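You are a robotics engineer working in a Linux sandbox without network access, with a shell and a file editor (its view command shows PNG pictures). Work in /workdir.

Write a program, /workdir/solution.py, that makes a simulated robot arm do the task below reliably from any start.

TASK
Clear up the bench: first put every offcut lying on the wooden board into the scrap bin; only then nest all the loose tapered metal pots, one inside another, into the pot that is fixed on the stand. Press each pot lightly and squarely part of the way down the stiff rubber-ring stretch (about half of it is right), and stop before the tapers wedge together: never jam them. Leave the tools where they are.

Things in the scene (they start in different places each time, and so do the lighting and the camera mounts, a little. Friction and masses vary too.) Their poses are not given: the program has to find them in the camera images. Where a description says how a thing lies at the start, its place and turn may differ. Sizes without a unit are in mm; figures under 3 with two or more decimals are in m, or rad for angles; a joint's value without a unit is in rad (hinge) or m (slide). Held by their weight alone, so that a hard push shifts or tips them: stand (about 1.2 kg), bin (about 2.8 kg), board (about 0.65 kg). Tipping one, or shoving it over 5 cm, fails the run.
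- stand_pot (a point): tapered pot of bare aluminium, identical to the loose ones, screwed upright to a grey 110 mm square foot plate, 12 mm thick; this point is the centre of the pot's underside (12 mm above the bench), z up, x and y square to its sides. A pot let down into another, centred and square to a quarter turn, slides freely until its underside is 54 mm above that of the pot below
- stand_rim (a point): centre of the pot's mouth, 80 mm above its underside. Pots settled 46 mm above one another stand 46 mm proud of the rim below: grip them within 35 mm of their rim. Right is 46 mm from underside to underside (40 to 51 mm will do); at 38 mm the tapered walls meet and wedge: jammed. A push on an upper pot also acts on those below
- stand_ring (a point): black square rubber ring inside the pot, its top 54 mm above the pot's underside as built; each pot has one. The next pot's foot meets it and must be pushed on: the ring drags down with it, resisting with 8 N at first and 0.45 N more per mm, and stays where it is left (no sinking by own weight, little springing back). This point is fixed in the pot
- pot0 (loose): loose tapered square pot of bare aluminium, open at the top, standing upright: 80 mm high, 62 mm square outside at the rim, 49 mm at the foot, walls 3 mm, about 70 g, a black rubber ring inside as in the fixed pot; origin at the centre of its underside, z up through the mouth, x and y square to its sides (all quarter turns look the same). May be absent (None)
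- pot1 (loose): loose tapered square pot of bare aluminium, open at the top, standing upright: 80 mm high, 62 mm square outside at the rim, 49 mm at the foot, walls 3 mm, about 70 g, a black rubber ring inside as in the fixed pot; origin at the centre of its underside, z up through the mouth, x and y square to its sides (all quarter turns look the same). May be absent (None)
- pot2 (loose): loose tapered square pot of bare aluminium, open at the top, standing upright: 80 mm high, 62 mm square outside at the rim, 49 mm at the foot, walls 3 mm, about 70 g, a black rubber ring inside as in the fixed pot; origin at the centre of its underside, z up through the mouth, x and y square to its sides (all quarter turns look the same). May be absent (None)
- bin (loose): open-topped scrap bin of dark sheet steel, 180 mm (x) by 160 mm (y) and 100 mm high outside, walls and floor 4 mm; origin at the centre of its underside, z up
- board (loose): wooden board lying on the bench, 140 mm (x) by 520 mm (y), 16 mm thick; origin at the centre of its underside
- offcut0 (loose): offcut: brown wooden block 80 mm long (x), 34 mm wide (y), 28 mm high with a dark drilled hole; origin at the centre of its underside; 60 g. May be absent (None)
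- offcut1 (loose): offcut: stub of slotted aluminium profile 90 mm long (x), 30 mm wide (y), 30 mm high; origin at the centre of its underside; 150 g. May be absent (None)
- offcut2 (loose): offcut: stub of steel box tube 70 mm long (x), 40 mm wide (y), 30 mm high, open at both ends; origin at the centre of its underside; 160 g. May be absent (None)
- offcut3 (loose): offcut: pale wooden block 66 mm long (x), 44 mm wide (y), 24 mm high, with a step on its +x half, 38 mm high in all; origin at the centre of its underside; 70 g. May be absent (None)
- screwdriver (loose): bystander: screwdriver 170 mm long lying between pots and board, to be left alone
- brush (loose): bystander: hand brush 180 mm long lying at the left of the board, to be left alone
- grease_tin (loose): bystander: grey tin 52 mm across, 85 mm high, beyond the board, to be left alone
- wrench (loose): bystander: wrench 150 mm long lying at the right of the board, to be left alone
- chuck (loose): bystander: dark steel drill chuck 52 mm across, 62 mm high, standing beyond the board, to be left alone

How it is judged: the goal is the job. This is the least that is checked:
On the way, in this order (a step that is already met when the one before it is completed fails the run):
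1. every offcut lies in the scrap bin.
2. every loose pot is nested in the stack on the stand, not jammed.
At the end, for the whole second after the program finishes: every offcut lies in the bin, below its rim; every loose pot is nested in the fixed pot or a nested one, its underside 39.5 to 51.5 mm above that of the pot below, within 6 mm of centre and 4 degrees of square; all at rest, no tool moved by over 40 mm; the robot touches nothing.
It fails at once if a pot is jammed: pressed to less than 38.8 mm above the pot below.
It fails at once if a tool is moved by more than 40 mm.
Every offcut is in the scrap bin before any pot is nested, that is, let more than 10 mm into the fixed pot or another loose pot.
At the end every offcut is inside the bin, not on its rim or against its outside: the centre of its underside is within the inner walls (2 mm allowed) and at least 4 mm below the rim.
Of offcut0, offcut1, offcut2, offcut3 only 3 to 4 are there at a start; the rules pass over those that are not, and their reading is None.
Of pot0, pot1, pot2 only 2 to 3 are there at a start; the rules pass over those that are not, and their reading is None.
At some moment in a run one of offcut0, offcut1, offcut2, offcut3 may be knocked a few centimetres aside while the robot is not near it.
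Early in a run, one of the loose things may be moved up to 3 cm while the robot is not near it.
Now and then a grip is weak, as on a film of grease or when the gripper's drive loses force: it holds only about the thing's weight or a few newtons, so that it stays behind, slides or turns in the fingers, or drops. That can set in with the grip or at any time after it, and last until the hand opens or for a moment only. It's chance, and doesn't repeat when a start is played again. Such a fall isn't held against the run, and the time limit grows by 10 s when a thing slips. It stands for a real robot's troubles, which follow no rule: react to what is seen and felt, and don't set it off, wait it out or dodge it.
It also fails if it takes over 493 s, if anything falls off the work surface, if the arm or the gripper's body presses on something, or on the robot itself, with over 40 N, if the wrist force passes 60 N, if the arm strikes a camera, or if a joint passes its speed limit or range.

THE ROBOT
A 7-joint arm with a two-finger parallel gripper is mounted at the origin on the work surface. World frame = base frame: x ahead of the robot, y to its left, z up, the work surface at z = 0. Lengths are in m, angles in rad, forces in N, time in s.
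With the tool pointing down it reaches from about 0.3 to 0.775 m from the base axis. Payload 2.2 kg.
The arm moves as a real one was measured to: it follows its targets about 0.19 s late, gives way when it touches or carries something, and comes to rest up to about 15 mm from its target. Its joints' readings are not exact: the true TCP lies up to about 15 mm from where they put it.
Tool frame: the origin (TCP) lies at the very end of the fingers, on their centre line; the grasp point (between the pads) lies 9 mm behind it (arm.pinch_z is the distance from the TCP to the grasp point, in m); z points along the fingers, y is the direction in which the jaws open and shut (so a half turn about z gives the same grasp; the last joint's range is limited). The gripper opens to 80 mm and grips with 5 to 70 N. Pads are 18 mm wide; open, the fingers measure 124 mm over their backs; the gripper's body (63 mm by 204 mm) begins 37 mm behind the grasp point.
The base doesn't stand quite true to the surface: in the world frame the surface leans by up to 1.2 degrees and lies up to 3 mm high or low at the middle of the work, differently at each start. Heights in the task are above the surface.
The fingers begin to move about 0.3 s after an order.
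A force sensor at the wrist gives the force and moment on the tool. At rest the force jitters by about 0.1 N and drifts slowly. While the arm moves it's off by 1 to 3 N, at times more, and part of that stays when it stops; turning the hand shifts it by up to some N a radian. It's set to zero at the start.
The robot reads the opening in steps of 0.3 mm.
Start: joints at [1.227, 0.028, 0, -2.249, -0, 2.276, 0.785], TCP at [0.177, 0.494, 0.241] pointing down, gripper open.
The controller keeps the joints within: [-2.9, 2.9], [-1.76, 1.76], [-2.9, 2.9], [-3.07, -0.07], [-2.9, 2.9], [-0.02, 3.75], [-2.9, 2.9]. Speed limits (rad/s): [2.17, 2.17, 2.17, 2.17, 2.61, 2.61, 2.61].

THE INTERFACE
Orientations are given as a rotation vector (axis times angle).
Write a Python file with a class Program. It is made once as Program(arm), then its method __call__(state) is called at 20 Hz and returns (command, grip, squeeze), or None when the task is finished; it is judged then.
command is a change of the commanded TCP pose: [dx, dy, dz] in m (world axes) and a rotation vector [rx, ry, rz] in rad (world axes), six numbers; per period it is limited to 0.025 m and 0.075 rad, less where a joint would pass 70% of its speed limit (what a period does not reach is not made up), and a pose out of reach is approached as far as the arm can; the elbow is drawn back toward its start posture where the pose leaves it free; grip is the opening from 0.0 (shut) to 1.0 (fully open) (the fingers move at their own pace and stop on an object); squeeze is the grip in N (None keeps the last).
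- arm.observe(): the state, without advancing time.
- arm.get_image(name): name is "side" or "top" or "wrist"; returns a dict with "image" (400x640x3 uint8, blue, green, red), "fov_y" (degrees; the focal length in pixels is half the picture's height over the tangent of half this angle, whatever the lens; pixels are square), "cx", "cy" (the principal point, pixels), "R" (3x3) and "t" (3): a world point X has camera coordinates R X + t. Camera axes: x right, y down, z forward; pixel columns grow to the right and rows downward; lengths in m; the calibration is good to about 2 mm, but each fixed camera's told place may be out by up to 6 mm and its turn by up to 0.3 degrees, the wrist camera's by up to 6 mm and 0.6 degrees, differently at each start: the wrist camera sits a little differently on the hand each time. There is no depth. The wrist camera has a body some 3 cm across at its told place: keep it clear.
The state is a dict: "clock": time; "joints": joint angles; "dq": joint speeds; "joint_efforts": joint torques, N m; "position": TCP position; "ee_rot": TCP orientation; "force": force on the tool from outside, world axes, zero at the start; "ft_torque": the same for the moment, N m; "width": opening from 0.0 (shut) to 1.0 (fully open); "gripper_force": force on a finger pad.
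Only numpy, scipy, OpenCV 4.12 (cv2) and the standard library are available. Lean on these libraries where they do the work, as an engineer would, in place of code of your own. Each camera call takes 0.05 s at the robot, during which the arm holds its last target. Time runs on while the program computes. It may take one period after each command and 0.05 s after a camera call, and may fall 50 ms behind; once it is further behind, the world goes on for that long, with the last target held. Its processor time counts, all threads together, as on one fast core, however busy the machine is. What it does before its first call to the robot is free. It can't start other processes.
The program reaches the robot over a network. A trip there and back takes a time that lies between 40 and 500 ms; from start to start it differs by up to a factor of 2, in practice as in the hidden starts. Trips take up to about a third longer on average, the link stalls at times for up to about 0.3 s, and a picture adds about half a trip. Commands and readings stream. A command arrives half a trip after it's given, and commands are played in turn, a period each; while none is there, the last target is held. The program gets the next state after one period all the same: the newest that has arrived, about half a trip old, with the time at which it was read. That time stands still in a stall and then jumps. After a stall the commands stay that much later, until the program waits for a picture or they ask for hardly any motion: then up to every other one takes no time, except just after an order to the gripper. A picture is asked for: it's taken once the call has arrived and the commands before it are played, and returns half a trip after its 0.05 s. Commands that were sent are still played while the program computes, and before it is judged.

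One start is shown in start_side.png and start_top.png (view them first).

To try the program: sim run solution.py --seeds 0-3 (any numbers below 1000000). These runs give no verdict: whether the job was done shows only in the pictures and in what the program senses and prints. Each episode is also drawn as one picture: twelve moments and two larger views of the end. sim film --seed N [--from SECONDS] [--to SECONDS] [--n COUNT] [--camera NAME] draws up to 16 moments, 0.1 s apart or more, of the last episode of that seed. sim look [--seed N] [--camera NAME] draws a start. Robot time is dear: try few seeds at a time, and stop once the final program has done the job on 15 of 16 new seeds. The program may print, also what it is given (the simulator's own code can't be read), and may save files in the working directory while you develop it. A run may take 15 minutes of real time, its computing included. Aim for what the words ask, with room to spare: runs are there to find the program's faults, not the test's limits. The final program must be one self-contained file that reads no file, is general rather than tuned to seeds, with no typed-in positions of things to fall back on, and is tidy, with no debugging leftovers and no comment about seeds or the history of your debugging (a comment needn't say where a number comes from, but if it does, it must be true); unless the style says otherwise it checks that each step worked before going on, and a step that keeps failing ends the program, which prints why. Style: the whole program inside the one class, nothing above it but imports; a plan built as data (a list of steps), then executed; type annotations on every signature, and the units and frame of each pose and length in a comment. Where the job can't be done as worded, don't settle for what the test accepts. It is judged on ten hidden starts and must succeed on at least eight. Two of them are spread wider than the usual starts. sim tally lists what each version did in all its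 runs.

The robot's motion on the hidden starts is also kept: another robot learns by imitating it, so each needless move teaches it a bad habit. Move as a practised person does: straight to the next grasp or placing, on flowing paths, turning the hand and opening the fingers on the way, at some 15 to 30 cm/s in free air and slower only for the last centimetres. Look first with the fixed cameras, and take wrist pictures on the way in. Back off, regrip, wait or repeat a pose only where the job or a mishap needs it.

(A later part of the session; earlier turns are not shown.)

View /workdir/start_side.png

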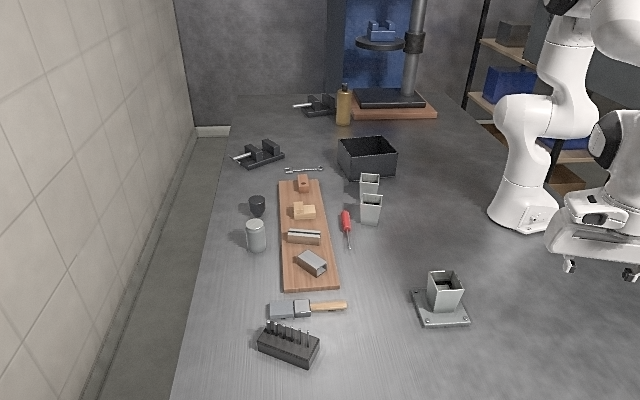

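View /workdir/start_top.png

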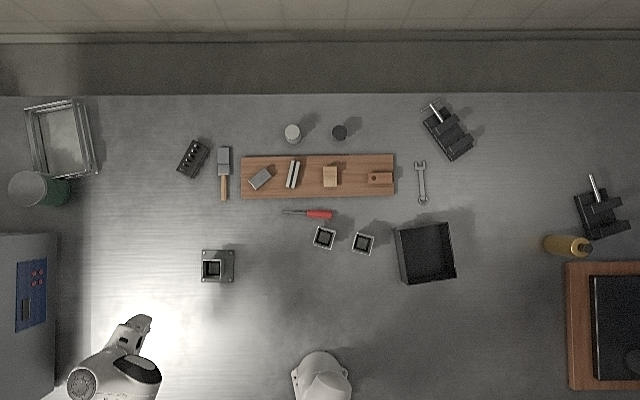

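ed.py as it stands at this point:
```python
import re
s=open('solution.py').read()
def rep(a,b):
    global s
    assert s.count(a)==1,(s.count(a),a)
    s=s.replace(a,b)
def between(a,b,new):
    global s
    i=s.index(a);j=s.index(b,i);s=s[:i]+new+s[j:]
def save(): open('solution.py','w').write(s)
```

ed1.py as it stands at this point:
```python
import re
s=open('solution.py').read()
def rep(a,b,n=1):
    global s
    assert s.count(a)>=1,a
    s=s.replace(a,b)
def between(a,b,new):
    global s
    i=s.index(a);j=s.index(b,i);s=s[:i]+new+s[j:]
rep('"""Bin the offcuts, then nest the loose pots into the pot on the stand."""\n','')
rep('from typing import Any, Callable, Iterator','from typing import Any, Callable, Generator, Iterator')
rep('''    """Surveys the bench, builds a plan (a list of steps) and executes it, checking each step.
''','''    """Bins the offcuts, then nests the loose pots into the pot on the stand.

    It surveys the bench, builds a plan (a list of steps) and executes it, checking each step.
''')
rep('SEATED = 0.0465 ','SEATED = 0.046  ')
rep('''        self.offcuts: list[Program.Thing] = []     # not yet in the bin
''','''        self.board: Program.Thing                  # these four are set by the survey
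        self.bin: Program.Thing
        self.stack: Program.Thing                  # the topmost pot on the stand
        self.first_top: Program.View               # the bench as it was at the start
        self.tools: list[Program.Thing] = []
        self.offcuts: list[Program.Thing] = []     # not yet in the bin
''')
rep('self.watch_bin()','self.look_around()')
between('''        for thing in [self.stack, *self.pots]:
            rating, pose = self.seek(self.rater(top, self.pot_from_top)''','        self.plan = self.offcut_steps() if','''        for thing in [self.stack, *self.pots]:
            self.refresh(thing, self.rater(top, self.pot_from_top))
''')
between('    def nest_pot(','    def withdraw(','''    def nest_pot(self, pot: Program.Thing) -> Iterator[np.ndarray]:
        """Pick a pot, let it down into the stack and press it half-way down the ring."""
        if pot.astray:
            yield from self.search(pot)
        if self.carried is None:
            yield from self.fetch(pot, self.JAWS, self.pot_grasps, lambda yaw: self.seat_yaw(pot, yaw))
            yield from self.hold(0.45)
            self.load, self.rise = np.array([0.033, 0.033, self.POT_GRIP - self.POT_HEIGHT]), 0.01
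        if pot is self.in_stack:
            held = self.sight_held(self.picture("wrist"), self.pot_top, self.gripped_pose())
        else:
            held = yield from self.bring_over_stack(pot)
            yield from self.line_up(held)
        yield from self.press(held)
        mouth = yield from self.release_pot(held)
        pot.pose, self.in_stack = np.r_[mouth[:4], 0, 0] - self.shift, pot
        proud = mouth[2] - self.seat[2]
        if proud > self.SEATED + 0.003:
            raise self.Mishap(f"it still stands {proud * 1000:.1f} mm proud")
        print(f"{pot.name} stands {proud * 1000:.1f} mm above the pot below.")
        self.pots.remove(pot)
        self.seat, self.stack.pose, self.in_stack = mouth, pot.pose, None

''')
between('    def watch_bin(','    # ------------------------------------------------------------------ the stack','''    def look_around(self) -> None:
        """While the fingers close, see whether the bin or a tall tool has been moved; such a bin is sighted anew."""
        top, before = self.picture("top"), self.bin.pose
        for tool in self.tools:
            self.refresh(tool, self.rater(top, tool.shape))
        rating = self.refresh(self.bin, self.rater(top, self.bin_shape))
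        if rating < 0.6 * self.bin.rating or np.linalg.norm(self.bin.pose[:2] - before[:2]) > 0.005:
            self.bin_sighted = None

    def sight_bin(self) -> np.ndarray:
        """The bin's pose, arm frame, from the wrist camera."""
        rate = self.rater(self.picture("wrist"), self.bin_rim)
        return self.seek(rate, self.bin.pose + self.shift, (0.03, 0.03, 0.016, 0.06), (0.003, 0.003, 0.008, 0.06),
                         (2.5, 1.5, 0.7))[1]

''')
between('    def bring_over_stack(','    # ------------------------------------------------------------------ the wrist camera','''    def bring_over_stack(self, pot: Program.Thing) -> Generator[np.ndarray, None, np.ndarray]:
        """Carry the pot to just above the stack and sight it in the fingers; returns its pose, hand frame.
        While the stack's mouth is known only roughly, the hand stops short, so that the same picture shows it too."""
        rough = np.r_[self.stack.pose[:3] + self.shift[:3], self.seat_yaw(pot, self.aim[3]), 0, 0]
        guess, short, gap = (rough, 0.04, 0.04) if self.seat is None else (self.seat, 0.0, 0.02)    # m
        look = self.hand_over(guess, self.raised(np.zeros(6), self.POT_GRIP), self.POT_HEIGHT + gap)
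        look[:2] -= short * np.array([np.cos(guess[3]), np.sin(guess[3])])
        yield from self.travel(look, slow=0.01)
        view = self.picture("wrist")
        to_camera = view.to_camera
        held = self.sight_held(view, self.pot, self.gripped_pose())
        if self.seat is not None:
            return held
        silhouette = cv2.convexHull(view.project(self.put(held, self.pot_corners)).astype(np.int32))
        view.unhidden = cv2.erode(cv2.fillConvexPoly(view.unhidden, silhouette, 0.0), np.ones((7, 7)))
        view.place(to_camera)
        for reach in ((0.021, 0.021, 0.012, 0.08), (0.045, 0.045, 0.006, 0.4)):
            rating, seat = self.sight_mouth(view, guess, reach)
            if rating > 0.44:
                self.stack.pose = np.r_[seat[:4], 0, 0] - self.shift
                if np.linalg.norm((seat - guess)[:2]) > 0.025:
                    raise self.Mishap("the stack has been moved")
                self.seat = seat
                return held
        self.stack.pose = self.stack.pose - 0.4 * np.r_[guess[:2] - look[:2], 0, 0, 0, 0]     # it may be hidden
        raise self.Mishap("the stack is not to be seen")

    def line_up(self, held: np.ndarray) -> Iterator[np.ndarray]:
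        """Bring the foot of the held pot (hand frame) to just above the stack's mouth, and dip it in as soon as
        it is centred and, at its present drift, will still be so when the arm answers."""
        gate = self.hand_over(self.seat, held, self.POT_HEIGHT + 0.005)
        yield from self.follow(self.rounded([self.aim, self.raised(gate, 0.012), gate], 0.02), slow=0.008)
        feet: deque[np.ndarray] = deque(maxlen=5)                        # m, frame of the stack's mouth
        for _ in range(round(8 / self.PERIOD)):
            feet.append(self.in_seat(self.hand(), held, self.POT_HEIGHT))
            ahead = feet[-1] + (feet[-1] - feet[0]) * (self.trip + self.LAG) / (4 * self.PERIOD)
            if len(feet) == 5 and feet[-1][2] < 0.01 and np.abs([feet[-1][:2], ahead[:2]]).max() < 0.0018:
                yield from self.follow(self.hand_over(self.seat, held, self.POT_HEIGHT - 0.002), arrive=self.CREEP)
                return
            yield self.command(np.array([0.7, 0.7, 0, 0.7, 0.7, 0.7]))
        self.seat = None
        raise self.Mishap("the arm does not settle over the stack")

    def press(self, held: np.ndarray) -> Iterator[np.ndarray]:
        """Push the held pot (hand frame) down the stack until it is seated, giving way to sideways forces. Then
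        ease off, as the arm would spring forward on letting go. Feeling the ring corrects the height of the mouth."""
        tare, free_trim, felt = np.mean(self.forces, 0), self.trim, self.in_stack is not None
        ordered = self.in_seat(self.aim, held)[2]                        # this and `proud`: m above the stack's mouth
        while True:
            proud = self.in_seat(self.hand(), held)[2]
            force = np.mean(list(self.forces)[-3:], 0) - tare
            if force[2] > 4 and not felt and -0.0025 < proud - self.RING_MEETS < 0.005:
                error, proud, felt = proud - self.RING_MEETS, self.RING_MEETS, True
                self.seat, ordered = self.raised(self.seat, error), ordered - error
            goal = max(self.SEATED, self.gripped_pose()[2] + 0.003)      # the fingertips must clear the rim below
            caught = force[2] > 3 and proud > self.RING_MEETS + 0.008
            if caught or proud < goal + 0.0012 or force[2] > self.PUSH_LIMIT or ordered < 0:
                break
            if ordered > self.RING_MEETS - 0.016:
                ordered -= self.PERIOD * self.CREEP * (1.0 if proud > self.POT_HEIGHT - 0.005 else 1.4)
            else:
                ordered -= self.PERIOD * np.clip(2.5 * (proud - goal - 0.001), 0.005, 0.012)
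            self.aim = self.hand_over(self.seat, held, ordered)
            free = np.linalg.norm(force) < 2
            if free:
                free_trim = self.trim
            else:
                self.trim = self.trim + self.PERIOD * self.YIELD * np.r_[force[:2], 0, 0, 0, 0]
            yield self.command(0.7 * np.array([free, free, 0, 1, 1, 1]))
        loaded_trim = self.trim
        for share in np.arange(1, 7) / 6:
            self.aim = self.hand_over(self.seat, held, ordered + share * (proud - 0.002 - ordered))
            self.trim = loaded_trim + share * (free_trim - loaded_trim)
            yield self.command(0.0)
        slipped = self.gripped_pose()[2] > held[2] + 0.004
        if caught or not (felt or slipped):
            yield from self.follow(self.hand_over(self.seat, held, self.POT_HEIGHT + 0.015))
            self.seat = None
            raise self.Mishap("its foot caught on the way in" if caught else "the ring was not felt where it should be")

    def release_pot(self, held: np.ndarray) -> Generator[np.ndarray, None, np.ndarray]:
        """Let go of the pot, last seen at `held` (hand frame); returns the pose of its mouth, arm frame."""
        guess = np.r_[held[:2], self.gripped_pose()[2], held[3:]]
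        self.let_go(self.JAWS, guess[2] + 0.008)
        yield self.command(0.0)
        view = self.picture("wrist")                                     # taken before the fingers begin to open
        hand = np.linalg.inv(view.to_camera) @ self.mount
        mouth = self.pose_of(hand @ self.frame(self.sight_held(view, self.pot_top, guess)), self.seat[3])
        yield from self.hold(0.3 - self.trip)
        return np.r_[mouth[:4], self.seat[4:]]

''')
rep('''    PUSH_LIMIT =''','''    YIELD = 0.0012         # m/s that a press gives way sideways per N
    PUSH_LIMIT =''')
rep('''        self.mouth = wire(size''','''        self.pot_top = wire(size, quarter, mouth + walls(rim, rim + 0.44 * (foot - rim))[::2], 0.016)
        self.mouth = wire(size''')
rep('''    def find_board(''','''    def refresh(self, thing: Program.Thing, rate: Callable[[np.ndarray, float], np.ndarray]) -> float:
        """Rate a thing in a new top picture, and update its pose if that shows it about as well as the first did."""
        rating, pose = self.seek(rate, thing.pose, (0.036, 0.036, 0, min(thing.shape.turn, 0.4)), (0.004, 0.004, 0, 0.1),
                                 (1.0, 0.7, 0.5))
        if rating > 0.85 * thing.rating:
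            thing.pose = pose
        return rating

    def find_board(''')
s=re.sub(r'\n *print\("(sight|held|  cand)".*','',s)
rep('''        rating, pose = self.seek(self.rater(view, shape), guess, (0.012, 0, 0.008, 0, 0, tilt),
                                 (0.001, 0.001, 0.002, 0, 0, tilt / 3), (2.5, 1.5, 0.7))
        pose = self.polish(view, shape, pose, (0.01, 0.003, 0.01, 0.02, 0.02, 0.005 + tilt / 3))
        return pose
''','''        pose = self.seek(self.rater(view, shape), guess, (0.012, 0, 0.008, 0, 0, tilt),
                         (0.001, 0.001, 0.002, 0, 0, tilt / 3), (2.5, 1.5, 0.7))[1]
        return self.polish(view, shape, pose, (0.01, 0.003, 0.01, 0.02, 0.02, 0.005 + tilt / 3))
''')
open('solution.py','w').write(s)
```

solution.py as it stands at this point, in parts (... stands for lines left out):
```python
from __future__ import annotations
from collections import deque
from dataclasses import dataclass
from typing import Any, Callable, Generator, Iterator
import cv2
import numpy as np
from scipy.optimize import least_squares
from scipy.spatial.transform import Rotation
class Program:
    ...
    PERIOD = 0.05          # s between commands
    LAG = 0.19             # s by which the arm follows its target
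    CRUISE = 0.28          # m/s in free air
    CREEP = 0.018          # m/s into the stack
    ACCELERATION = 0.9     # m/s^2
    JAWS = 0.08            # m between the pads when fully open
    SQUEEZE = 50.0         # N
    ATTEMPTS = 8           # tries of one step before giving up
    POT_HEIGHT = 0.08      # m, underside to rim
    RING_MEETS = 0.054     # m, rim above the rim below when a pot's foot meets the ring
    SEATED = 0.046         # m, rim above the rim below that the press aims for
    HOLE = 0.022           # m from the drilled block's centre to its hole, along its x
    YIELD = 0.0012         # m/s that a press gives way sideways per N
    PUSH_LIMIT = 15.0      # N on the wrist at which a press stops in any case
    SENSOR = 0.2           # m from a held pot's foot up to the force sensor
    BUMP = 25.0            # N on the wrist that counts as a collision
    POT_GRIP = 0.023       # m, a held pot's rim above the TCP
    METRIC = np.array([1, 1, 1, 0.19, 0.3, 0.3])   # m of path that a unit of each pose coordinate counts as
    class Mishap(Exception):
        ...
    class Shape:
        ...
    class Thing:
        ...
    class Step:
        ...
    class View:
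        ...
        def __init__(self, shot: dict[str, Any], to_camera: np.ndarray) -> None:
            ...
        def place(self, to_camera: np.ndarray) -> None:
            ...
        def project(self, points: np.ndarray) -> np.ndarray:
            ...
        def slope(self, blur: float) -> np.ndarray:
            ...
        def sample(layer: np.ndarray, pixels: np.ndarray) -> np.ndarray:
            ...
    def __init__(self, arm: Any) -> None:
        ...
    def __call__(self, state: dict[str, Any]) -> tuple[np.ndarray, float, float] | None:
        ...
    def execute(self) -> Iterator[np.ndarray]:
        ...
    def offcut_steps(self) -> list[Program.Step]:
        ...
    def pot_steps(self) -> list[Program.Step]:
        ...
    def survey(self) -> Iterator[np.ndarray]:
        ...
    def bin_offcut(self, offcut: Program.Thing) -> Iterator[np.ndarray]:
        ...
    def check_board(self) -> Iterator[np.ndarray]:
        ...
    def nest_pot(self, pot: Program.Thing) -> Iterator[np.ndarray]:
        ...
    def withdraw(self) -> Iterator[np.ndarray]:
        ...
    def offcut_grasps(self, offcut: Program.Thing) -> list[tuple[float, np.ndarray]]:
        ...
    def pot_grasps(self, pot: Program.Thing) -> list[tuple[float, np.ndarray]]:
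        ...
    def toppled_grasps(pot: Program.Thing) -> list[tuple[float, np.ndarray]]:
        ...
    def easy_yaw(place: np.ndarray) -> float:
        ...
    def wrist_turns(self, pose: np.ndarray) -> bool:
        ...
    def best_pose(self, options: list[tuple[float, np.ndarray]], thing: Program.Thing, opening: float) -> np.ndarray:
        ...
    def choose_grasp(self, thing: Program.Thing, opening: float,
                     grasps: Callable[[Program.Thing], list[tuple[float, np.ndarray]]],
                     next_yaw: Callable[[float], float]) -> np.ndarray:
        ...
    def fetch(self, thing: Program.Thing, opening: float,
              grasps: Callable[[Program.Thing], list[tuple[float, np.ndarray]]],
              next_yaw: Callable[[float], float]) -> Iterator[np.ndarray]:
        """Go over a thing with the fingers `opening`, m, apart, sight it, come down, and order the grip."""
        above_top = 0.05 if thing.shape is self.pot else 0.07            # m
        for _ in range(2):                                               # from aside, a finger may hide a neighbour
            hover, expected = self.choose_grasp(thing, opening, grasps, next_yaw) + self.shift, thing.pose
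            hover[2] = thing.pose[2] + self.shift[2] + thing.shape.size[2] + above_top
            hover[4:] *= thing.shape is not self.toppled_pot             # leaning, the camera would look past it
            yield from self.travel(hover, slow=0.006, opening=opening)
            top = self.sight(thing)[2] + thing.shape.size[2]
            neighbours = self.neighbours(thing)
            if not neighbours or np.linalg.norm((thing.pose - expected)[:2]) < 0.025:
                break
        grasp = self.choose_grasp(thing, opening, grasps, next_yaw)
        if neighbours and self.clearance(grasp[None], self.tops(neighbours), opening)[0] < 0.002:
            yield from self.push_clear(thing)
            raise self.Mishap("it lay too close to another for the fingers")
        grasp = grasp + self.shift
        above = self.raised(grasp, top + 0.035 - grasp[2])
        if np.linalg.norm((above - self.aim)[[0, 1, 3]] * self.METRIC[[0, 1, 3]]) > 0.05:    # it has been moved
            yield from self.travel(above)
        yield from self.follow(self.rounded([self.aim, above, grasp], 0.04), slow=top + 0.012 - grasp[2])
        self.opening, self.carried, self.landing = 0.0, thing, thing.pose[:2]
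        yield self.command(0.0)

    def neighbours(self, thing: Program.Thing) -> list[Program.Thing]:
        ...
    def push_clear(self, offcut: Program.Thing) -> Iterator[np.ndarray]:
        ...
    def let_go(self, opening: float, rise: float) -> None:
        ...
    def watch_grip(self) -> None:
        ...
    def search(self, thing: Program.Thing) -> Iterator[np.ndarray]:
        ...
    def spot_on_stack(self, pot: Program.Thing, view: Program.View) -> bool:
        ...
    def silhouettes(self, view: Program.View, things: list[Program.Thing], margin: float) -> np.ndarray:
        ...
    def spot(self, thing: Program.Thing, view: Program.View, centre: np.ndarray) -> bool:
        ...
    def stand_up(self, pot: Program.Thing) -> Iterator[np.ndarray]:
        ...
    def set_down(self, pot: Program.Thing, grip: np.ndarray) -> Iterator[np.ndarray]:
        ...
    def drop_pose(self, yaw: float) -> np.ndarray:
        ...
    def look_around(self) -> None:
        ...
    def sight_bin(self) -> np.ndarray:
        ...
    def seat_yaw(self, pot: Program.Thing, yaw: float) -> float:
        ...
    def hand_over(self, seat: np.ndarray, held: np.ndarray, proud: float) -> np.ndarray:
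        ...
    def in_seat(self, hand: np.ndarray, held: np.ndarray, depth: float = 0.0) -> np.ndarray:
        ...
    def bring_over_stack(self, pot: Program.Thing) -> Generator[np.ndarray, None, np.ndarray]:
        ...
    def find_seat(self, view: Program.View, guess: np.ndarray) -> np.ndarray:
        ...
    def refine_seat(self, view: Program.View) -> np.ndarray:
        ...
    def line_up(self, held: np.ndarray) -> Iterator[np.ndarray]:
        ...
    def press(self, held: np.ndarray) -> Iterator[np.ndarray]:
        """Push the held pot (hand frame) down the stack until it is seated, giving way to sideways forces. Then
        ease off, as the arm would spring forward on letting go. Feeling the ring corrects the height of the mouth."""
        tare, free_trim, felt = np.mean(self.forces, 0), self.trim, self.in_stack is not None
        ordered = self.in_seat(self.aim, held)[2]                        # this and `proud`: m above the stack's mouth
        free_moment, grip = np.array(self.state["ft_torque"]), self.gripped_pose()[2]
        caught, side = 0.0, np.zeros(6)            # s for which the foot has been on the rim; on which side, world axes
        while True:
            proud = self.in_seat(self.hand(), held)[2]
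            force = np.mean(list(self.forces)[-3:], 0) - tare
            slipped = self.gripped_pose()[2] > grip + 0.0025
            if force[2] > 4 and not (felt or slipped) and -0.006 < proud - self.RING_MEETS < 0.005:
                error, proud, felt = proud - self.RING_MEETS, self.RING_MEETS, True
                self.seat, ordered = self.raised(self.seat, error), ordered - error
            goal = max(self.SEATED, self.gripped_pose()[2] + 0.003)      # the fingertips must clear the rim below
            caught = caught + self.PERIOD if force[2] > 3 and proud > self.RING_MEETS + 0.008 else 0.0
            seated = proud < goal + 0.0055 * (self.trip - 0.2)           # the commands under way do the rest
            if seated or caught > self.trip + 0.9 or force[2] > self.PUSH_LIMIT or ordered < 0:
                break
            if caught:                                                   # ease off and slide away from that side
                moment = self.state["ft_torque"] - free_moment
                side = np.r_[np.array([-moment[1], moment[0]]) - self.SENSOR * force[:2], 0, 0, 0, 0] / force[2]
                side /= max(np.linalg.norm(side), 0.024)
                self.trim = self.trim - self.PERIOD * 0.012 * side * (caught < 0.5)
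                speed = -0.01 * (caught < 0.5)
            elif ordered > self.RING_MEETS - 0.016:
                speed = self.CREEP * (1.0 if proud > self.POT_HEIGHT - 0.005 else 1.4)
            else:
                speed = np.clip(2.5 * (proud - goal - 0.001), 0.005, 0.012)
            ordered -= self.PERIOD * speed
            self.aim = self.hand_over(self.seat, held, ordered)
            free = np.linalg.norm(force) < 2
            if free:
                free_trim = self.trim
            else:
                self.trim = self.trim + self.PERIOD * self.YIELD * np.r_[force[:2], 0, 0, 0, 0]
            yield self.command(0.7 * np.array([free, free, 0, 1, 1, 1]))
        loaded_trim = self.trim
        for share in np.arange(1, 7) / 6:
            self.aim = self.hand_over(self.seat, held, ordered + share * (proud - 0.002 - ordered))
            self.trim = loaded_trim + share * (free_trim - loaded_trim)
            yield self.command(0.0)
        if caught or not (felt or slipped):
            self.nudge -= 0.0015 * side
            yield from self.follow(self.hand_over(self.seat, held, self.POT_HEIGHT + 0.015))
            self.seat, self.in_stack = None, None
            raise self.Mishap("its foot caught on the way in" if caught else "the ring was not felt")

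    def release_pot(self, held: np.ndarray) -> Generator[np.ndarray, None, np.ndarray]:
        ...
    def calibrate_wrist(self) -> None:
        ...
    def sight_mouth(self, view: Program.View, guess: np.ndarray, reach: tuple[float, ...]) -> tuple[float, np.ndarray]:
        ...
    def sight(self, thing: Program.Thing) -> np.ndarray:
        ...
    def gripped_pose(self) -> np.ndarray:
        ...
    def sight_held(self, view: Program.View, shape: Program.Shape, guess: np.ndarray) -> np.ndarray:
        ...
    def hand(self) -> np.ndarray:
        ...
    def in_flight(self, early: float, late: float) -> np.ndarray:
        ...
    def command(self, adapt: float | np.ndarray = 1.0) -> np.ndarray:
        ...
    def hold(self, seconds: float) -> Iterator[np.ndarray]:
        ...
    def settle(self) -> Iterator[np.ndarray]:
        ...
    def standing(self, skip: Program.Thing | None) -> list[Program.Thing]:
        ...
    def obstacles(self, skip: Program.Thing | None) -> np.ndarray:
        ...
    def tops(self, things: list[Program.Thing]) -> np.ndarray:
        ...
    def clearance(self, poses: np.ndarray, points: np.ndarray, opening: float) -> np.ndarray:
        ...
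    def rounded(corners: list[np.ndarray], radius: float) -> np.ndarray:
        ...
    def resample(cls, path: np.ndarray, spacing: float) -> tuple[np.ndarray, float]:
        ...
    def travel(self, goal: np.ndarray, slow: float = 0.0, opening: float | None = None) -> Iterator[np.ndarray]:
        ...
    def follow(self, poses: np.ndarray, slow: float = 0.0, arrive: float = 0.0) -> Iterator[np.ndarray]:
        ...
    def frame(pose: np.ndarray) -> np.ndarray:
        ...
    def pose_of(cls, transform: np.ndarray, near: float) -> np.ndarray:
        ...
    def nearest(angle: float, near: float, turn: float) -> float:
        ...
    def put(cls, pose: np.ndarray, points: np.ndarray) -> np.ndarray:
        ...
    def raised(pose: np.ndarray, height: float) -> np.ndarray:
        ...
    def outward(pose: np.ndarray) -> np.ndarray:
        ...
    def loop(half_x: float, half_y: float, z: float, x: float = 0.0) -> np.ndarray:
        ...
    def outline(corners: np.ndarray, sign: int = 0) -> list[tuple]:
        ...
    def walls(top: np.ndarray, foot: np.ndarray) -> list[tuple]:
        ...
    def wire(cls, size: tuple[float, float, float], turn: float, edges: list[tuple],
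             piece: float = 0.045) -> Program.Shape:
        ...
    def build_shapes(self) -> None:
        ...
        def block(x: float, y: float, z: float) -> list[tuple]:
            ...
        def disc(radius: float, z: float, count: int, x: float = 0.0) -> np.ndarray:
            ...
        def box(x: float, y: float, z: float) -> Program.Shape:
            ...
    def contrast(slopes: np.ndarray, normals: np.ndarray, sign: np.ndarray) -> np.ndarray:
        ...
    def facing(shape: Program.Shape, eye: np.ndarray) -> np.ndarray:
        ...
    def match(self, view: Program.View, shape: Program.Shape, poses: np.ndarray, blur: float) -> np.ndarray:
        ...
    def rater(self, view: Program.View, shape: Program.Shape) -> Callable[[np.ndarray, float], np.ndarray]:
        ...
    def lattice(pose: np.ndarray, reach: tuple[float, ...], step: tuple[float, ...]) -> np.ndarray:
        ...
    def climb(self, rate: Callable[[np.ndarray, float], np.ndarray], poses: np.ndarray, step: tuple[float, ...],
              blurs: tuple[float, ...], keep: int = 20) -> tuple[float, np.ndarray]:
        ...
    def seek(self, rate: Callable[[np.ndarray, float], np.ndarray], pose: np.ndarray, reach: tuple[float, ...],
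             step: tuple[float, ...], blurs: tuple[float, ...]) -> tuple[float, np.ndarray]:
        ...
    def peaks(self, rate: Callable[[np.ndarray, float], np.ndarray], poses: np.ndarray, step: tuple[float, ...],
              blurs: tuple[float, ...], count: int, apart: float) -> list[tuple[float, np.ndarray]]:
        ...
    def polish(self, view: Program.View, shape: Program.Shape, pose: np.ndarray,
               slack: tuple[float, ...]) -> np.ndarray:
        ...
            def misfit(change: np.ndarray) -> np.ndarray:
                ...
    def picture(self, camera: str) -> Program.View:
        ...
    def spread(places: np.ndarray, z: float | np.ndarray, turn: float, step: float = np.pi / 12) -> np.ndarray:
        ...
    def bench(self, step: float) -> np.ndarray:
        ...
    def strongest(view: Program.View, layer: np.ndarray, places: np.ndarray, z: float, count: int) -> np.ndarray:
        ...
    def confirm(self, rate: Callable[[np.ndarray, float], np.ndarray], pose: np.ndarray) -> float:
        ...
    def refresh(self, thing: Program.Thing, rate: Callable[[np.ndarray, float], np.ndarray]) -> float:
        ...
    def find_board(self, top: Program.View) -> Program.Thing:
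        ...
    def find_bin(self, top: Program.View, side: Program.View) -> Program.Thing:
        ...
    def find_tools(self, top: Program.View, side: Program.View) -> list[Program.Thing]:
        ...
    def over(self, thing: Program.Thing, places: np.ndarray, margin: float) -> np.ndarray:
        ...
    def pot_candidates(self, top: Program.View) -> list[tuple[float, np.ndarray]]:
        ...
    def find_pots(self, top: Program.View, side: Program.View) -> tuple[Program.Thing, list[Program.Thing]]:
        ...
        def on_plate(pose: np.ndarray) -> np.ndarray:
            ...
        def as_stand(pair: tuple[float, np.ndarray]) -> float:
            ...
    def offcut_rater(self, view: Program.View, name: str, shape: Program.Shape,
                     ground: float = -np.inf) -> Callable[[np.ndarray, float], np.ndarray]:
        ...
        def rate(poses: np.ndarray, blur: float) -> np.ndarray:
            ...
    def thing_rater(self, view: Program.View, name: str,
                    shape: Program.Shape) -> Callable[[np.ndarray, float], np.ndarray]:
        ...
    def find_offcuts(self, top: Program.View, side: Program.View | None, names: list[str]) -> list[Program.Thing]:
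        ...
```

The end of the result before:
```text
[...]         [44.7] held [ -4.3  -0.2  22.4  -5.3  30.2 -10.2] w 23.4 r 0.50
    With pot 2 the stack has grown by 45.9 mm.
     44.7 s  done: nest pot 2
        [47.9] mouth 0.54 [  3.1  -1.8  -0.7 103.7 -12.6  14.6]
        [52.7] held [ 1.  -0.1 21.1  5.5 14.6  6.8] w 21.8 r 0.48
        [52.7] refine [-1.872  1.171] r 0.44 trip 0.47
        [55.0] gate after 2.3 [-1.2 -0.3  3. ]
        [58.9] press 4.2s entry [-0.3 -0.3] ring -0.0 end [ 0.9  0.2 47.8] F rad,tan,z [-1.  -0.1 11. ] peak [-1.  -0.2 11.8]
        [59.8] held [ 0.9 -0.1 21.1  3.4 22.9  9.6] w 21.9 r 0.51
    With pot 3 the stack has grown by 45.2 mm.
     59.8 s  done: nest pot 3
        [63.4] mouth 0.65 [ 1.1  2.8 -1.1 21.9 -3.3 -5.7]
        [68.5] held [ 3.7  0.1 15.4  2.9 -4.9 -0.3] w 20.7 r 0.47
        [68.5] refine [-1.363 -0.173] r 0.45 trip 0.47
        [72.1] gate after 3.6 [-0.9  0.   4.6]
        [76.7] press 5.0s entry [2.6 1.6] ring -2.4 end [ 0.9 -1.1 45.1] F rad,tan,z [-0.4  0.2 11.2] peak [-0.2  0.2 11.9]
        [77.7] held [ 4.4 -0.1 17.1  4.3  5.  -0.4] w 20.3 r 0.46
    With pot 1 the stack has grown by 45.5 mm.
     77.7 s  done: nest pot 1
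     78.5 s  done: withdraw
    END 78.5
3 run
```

```bash
cd /workdir; OMP_NUM_THREADS=1 python3 insp.py 100 111 53; cat insp.py
```

View /workdir/pics/a.png

```text
from t6 import *
ims=[]
for run in sys.argv[1:]:
    log,pics,fits=load(f'data/r{run}.pkl');c=pics[-1]
    if 'insp' not in c: continue
    tc,top=c['insp'];v=P.View(c,tc)
    ys=np.arange(-.04,.04,.0002);zs=np.arange(.015,-.16,-.0002)
    g=np.stack(np.broadcast_arrays(.031,ys[None],zs[:,None]),-1)
    im=cv2.remap(c['image'],v.project(p.put(top,g)).astype(np.float32),None,cv2.INTER_CUBIC);im=cv2.normalize(im,None,0,255,cv2.NORM_MINMAX)
    for k in range(0,len(zs),10): im[k,:(24 if k%50==0 else 8)]=(0,255,0);im[k,-(24 if k%50==0 else 8):]=(0,255,0)
    cv2.putText(im,run,(30,20),0,.7,(0,255,255),2);ims.append(im)
cv2.imwrite('pics/a.png',np.hstack(ims))
```

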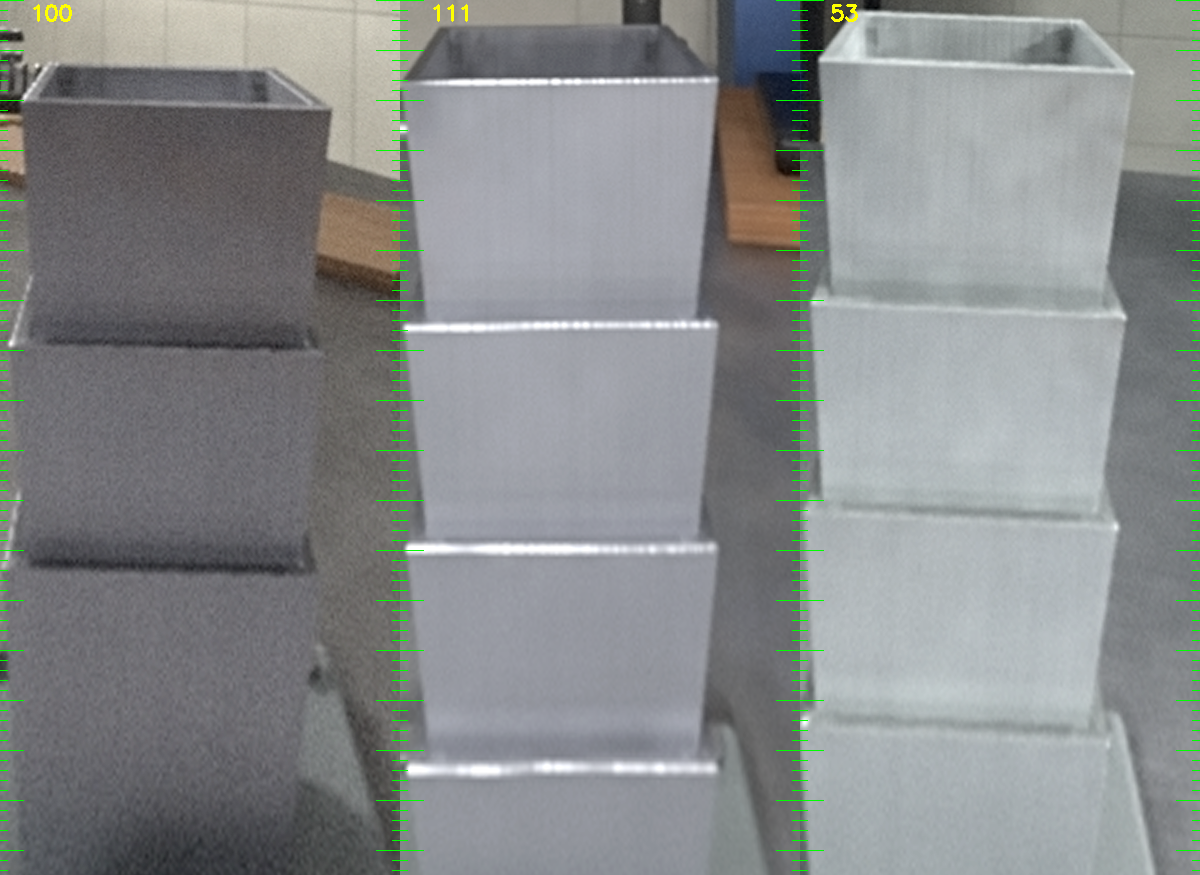

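```bash
cd /workdir; python3 - <<'E'
from ed import *
rep('''        caught, side = 0.0, np.zeros(6)            # s for which the foot has been on the rim; on which side, world axes
''','''        on_rim, side = 0.0, np.zeros(6)            # s for which the foot has been caught; on which side, world axes
''')
rep('''            caught = caught + self.PERIOD if force[2] > 3 and proud > self.RING_MEETS + 0.008 else 0.0
''','''            caught = force[2] > 3 and proud > self.RING_MEETS + 0.008
            on_rim += self.PERIOD * caught
''')
rep("if seated or caught > self.trip + 0.9 or","if seated or on_rim > self.trip + 0.9 or")
rep("side * (caught < 0.5)","side * (on_rim < 0.5)")
rep("-0.01 * (caught < 0.5)","-0.01 * (on_rim < 0.5)")
rep("        top = self.sight(thing)","        top = self.sight(thing)") if False else None
save()
E
python3 -m pyflakes solution.py; awk 'length>120' solution.py; grep -niE "seed|debug|todo" solution.py; md5sum solution.py; sim run solution.py --seeds 112-115
```

```text
7c8b664cba4645c89445d109492966da  solution.py
seed 112: ran (69.34 s, 1.48 s of it while the program computed)
  peaks (forces smoothed over 0.04 s; joint_speed as a share of its limit): {'wrist_N': 13.26, 'joint_speed': 0.41}
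  printed:
    Found 2 loose pots and the drilled block, profile, tube, stepped block.
      2.1 s  done: survey the bench
     10.9 s  done: bin the drilled block
     18.9 s  done: bin the profile
     28.1 s  done: bin the stepped block
     37.4 s  done: bin the tube
     38.0 s  done: check that the board is clear
    With pot 2 the stack has grown by 46.4 mm.
     52.4 s  done: nest pot 2
    With pot 1 the stack has grown by 45.7 mm.
     66.8 s  done: nest pot 1
     67.7 s  done: withdraw
seed 113: ran (63.53 s, 1.32 s of it while the program computed)
  peaks (forces smoothed over 0.04 s; joint_speed as a share of its limit): {'wrist_N': 13.27, 'joint_speed': 0.35}
  printed:
    Found 2 loose pots and the drilled block, profile, tube.
      2.4 s  done: survey the bench
     11.0 s  done: bin the tube
     18.8 s  done: bin the profile
     27.0 s  done: bin the drilled block
     27.8 s  done: check that the board is clear
    With pot 2 the stack has grown by 46.2 mm.
     43.8 s  done: nest pot 2
    With pot 1 the stack has grown by 46.2 mm.
     60.9 s  done: nest pot 1
     61.7 s  done: withdraw
seed 114: ran (78.03 s, 2.06 s of it while the program computed)
  peaks (forces smoothed over 0.04 s; joint_speed as a share of its limit): {'wrist_N': 12.24, 'joint_speed': 0.36}
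  printed:
    Found 3 loose pots and the profile, stepped block, drilled block.
      2.3 s  done: survey the bench
     14.0 s  done: bin the drilled block
     22.9 s  done: bin the stepped block
     29.9 s  done: bin the profile
     30.6 s  done: check that the board is clear
    With pot 3 the stack has grown by 46.3 mm.
     44.5 s  done: nest pot 3
    With pot 2 the stack has grown by 45.7 mm.
     59.7 s  done: nest pot 2
    With pot 1 the stack has grown by 45.1 mm.
     75.5 s  done: nest pot 1
     76.3 s  done: withdraw
seed 115: ran (64.52 s, 1.48 s of it while the program computed)
  peaks (forces smoothed over 0.04 s; joint_speed as a share of its limit): {'wrist_N': 13.48, 'joint_speed': 0.37}
  printed:
    Found 2 loose pots and the profile, drilled block, tube, stepped block.
      1.7 s  done: survey the bench
     11.4 s  done: bin the profile
     19.6 s  done: bin the tube
     26.8 s  done: bin the drilled block
     32.7 s  done: bin the stepped block
     33.2 s  done: check that the board is clear
    With pot 2 the stack has grown by 45.9 mm.
     46.9 s  done: nest pot 2
    With pot 1 the stack has grown by 45.7 mm.
     62.1 s  done: nest pot 1
     62.9 s  done: withdraw
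seed 112 drawn, picture: /workdir/pics/film_103_112.png
seed 113 drawn, picture: /workdir/pics/film_103_113.png
seed 114 drawn, picture: /workdir/pics/film_103_114.png
seed 115 drawn, picture: /workdir/pics/film_103_115.png
4 run
```

View /workdir/pics/film_103_112.png

View /workdir/pics/film_103_113.png

View /workdir/pics/film_103_114.png

View /workdir/pics/film_103_115.png

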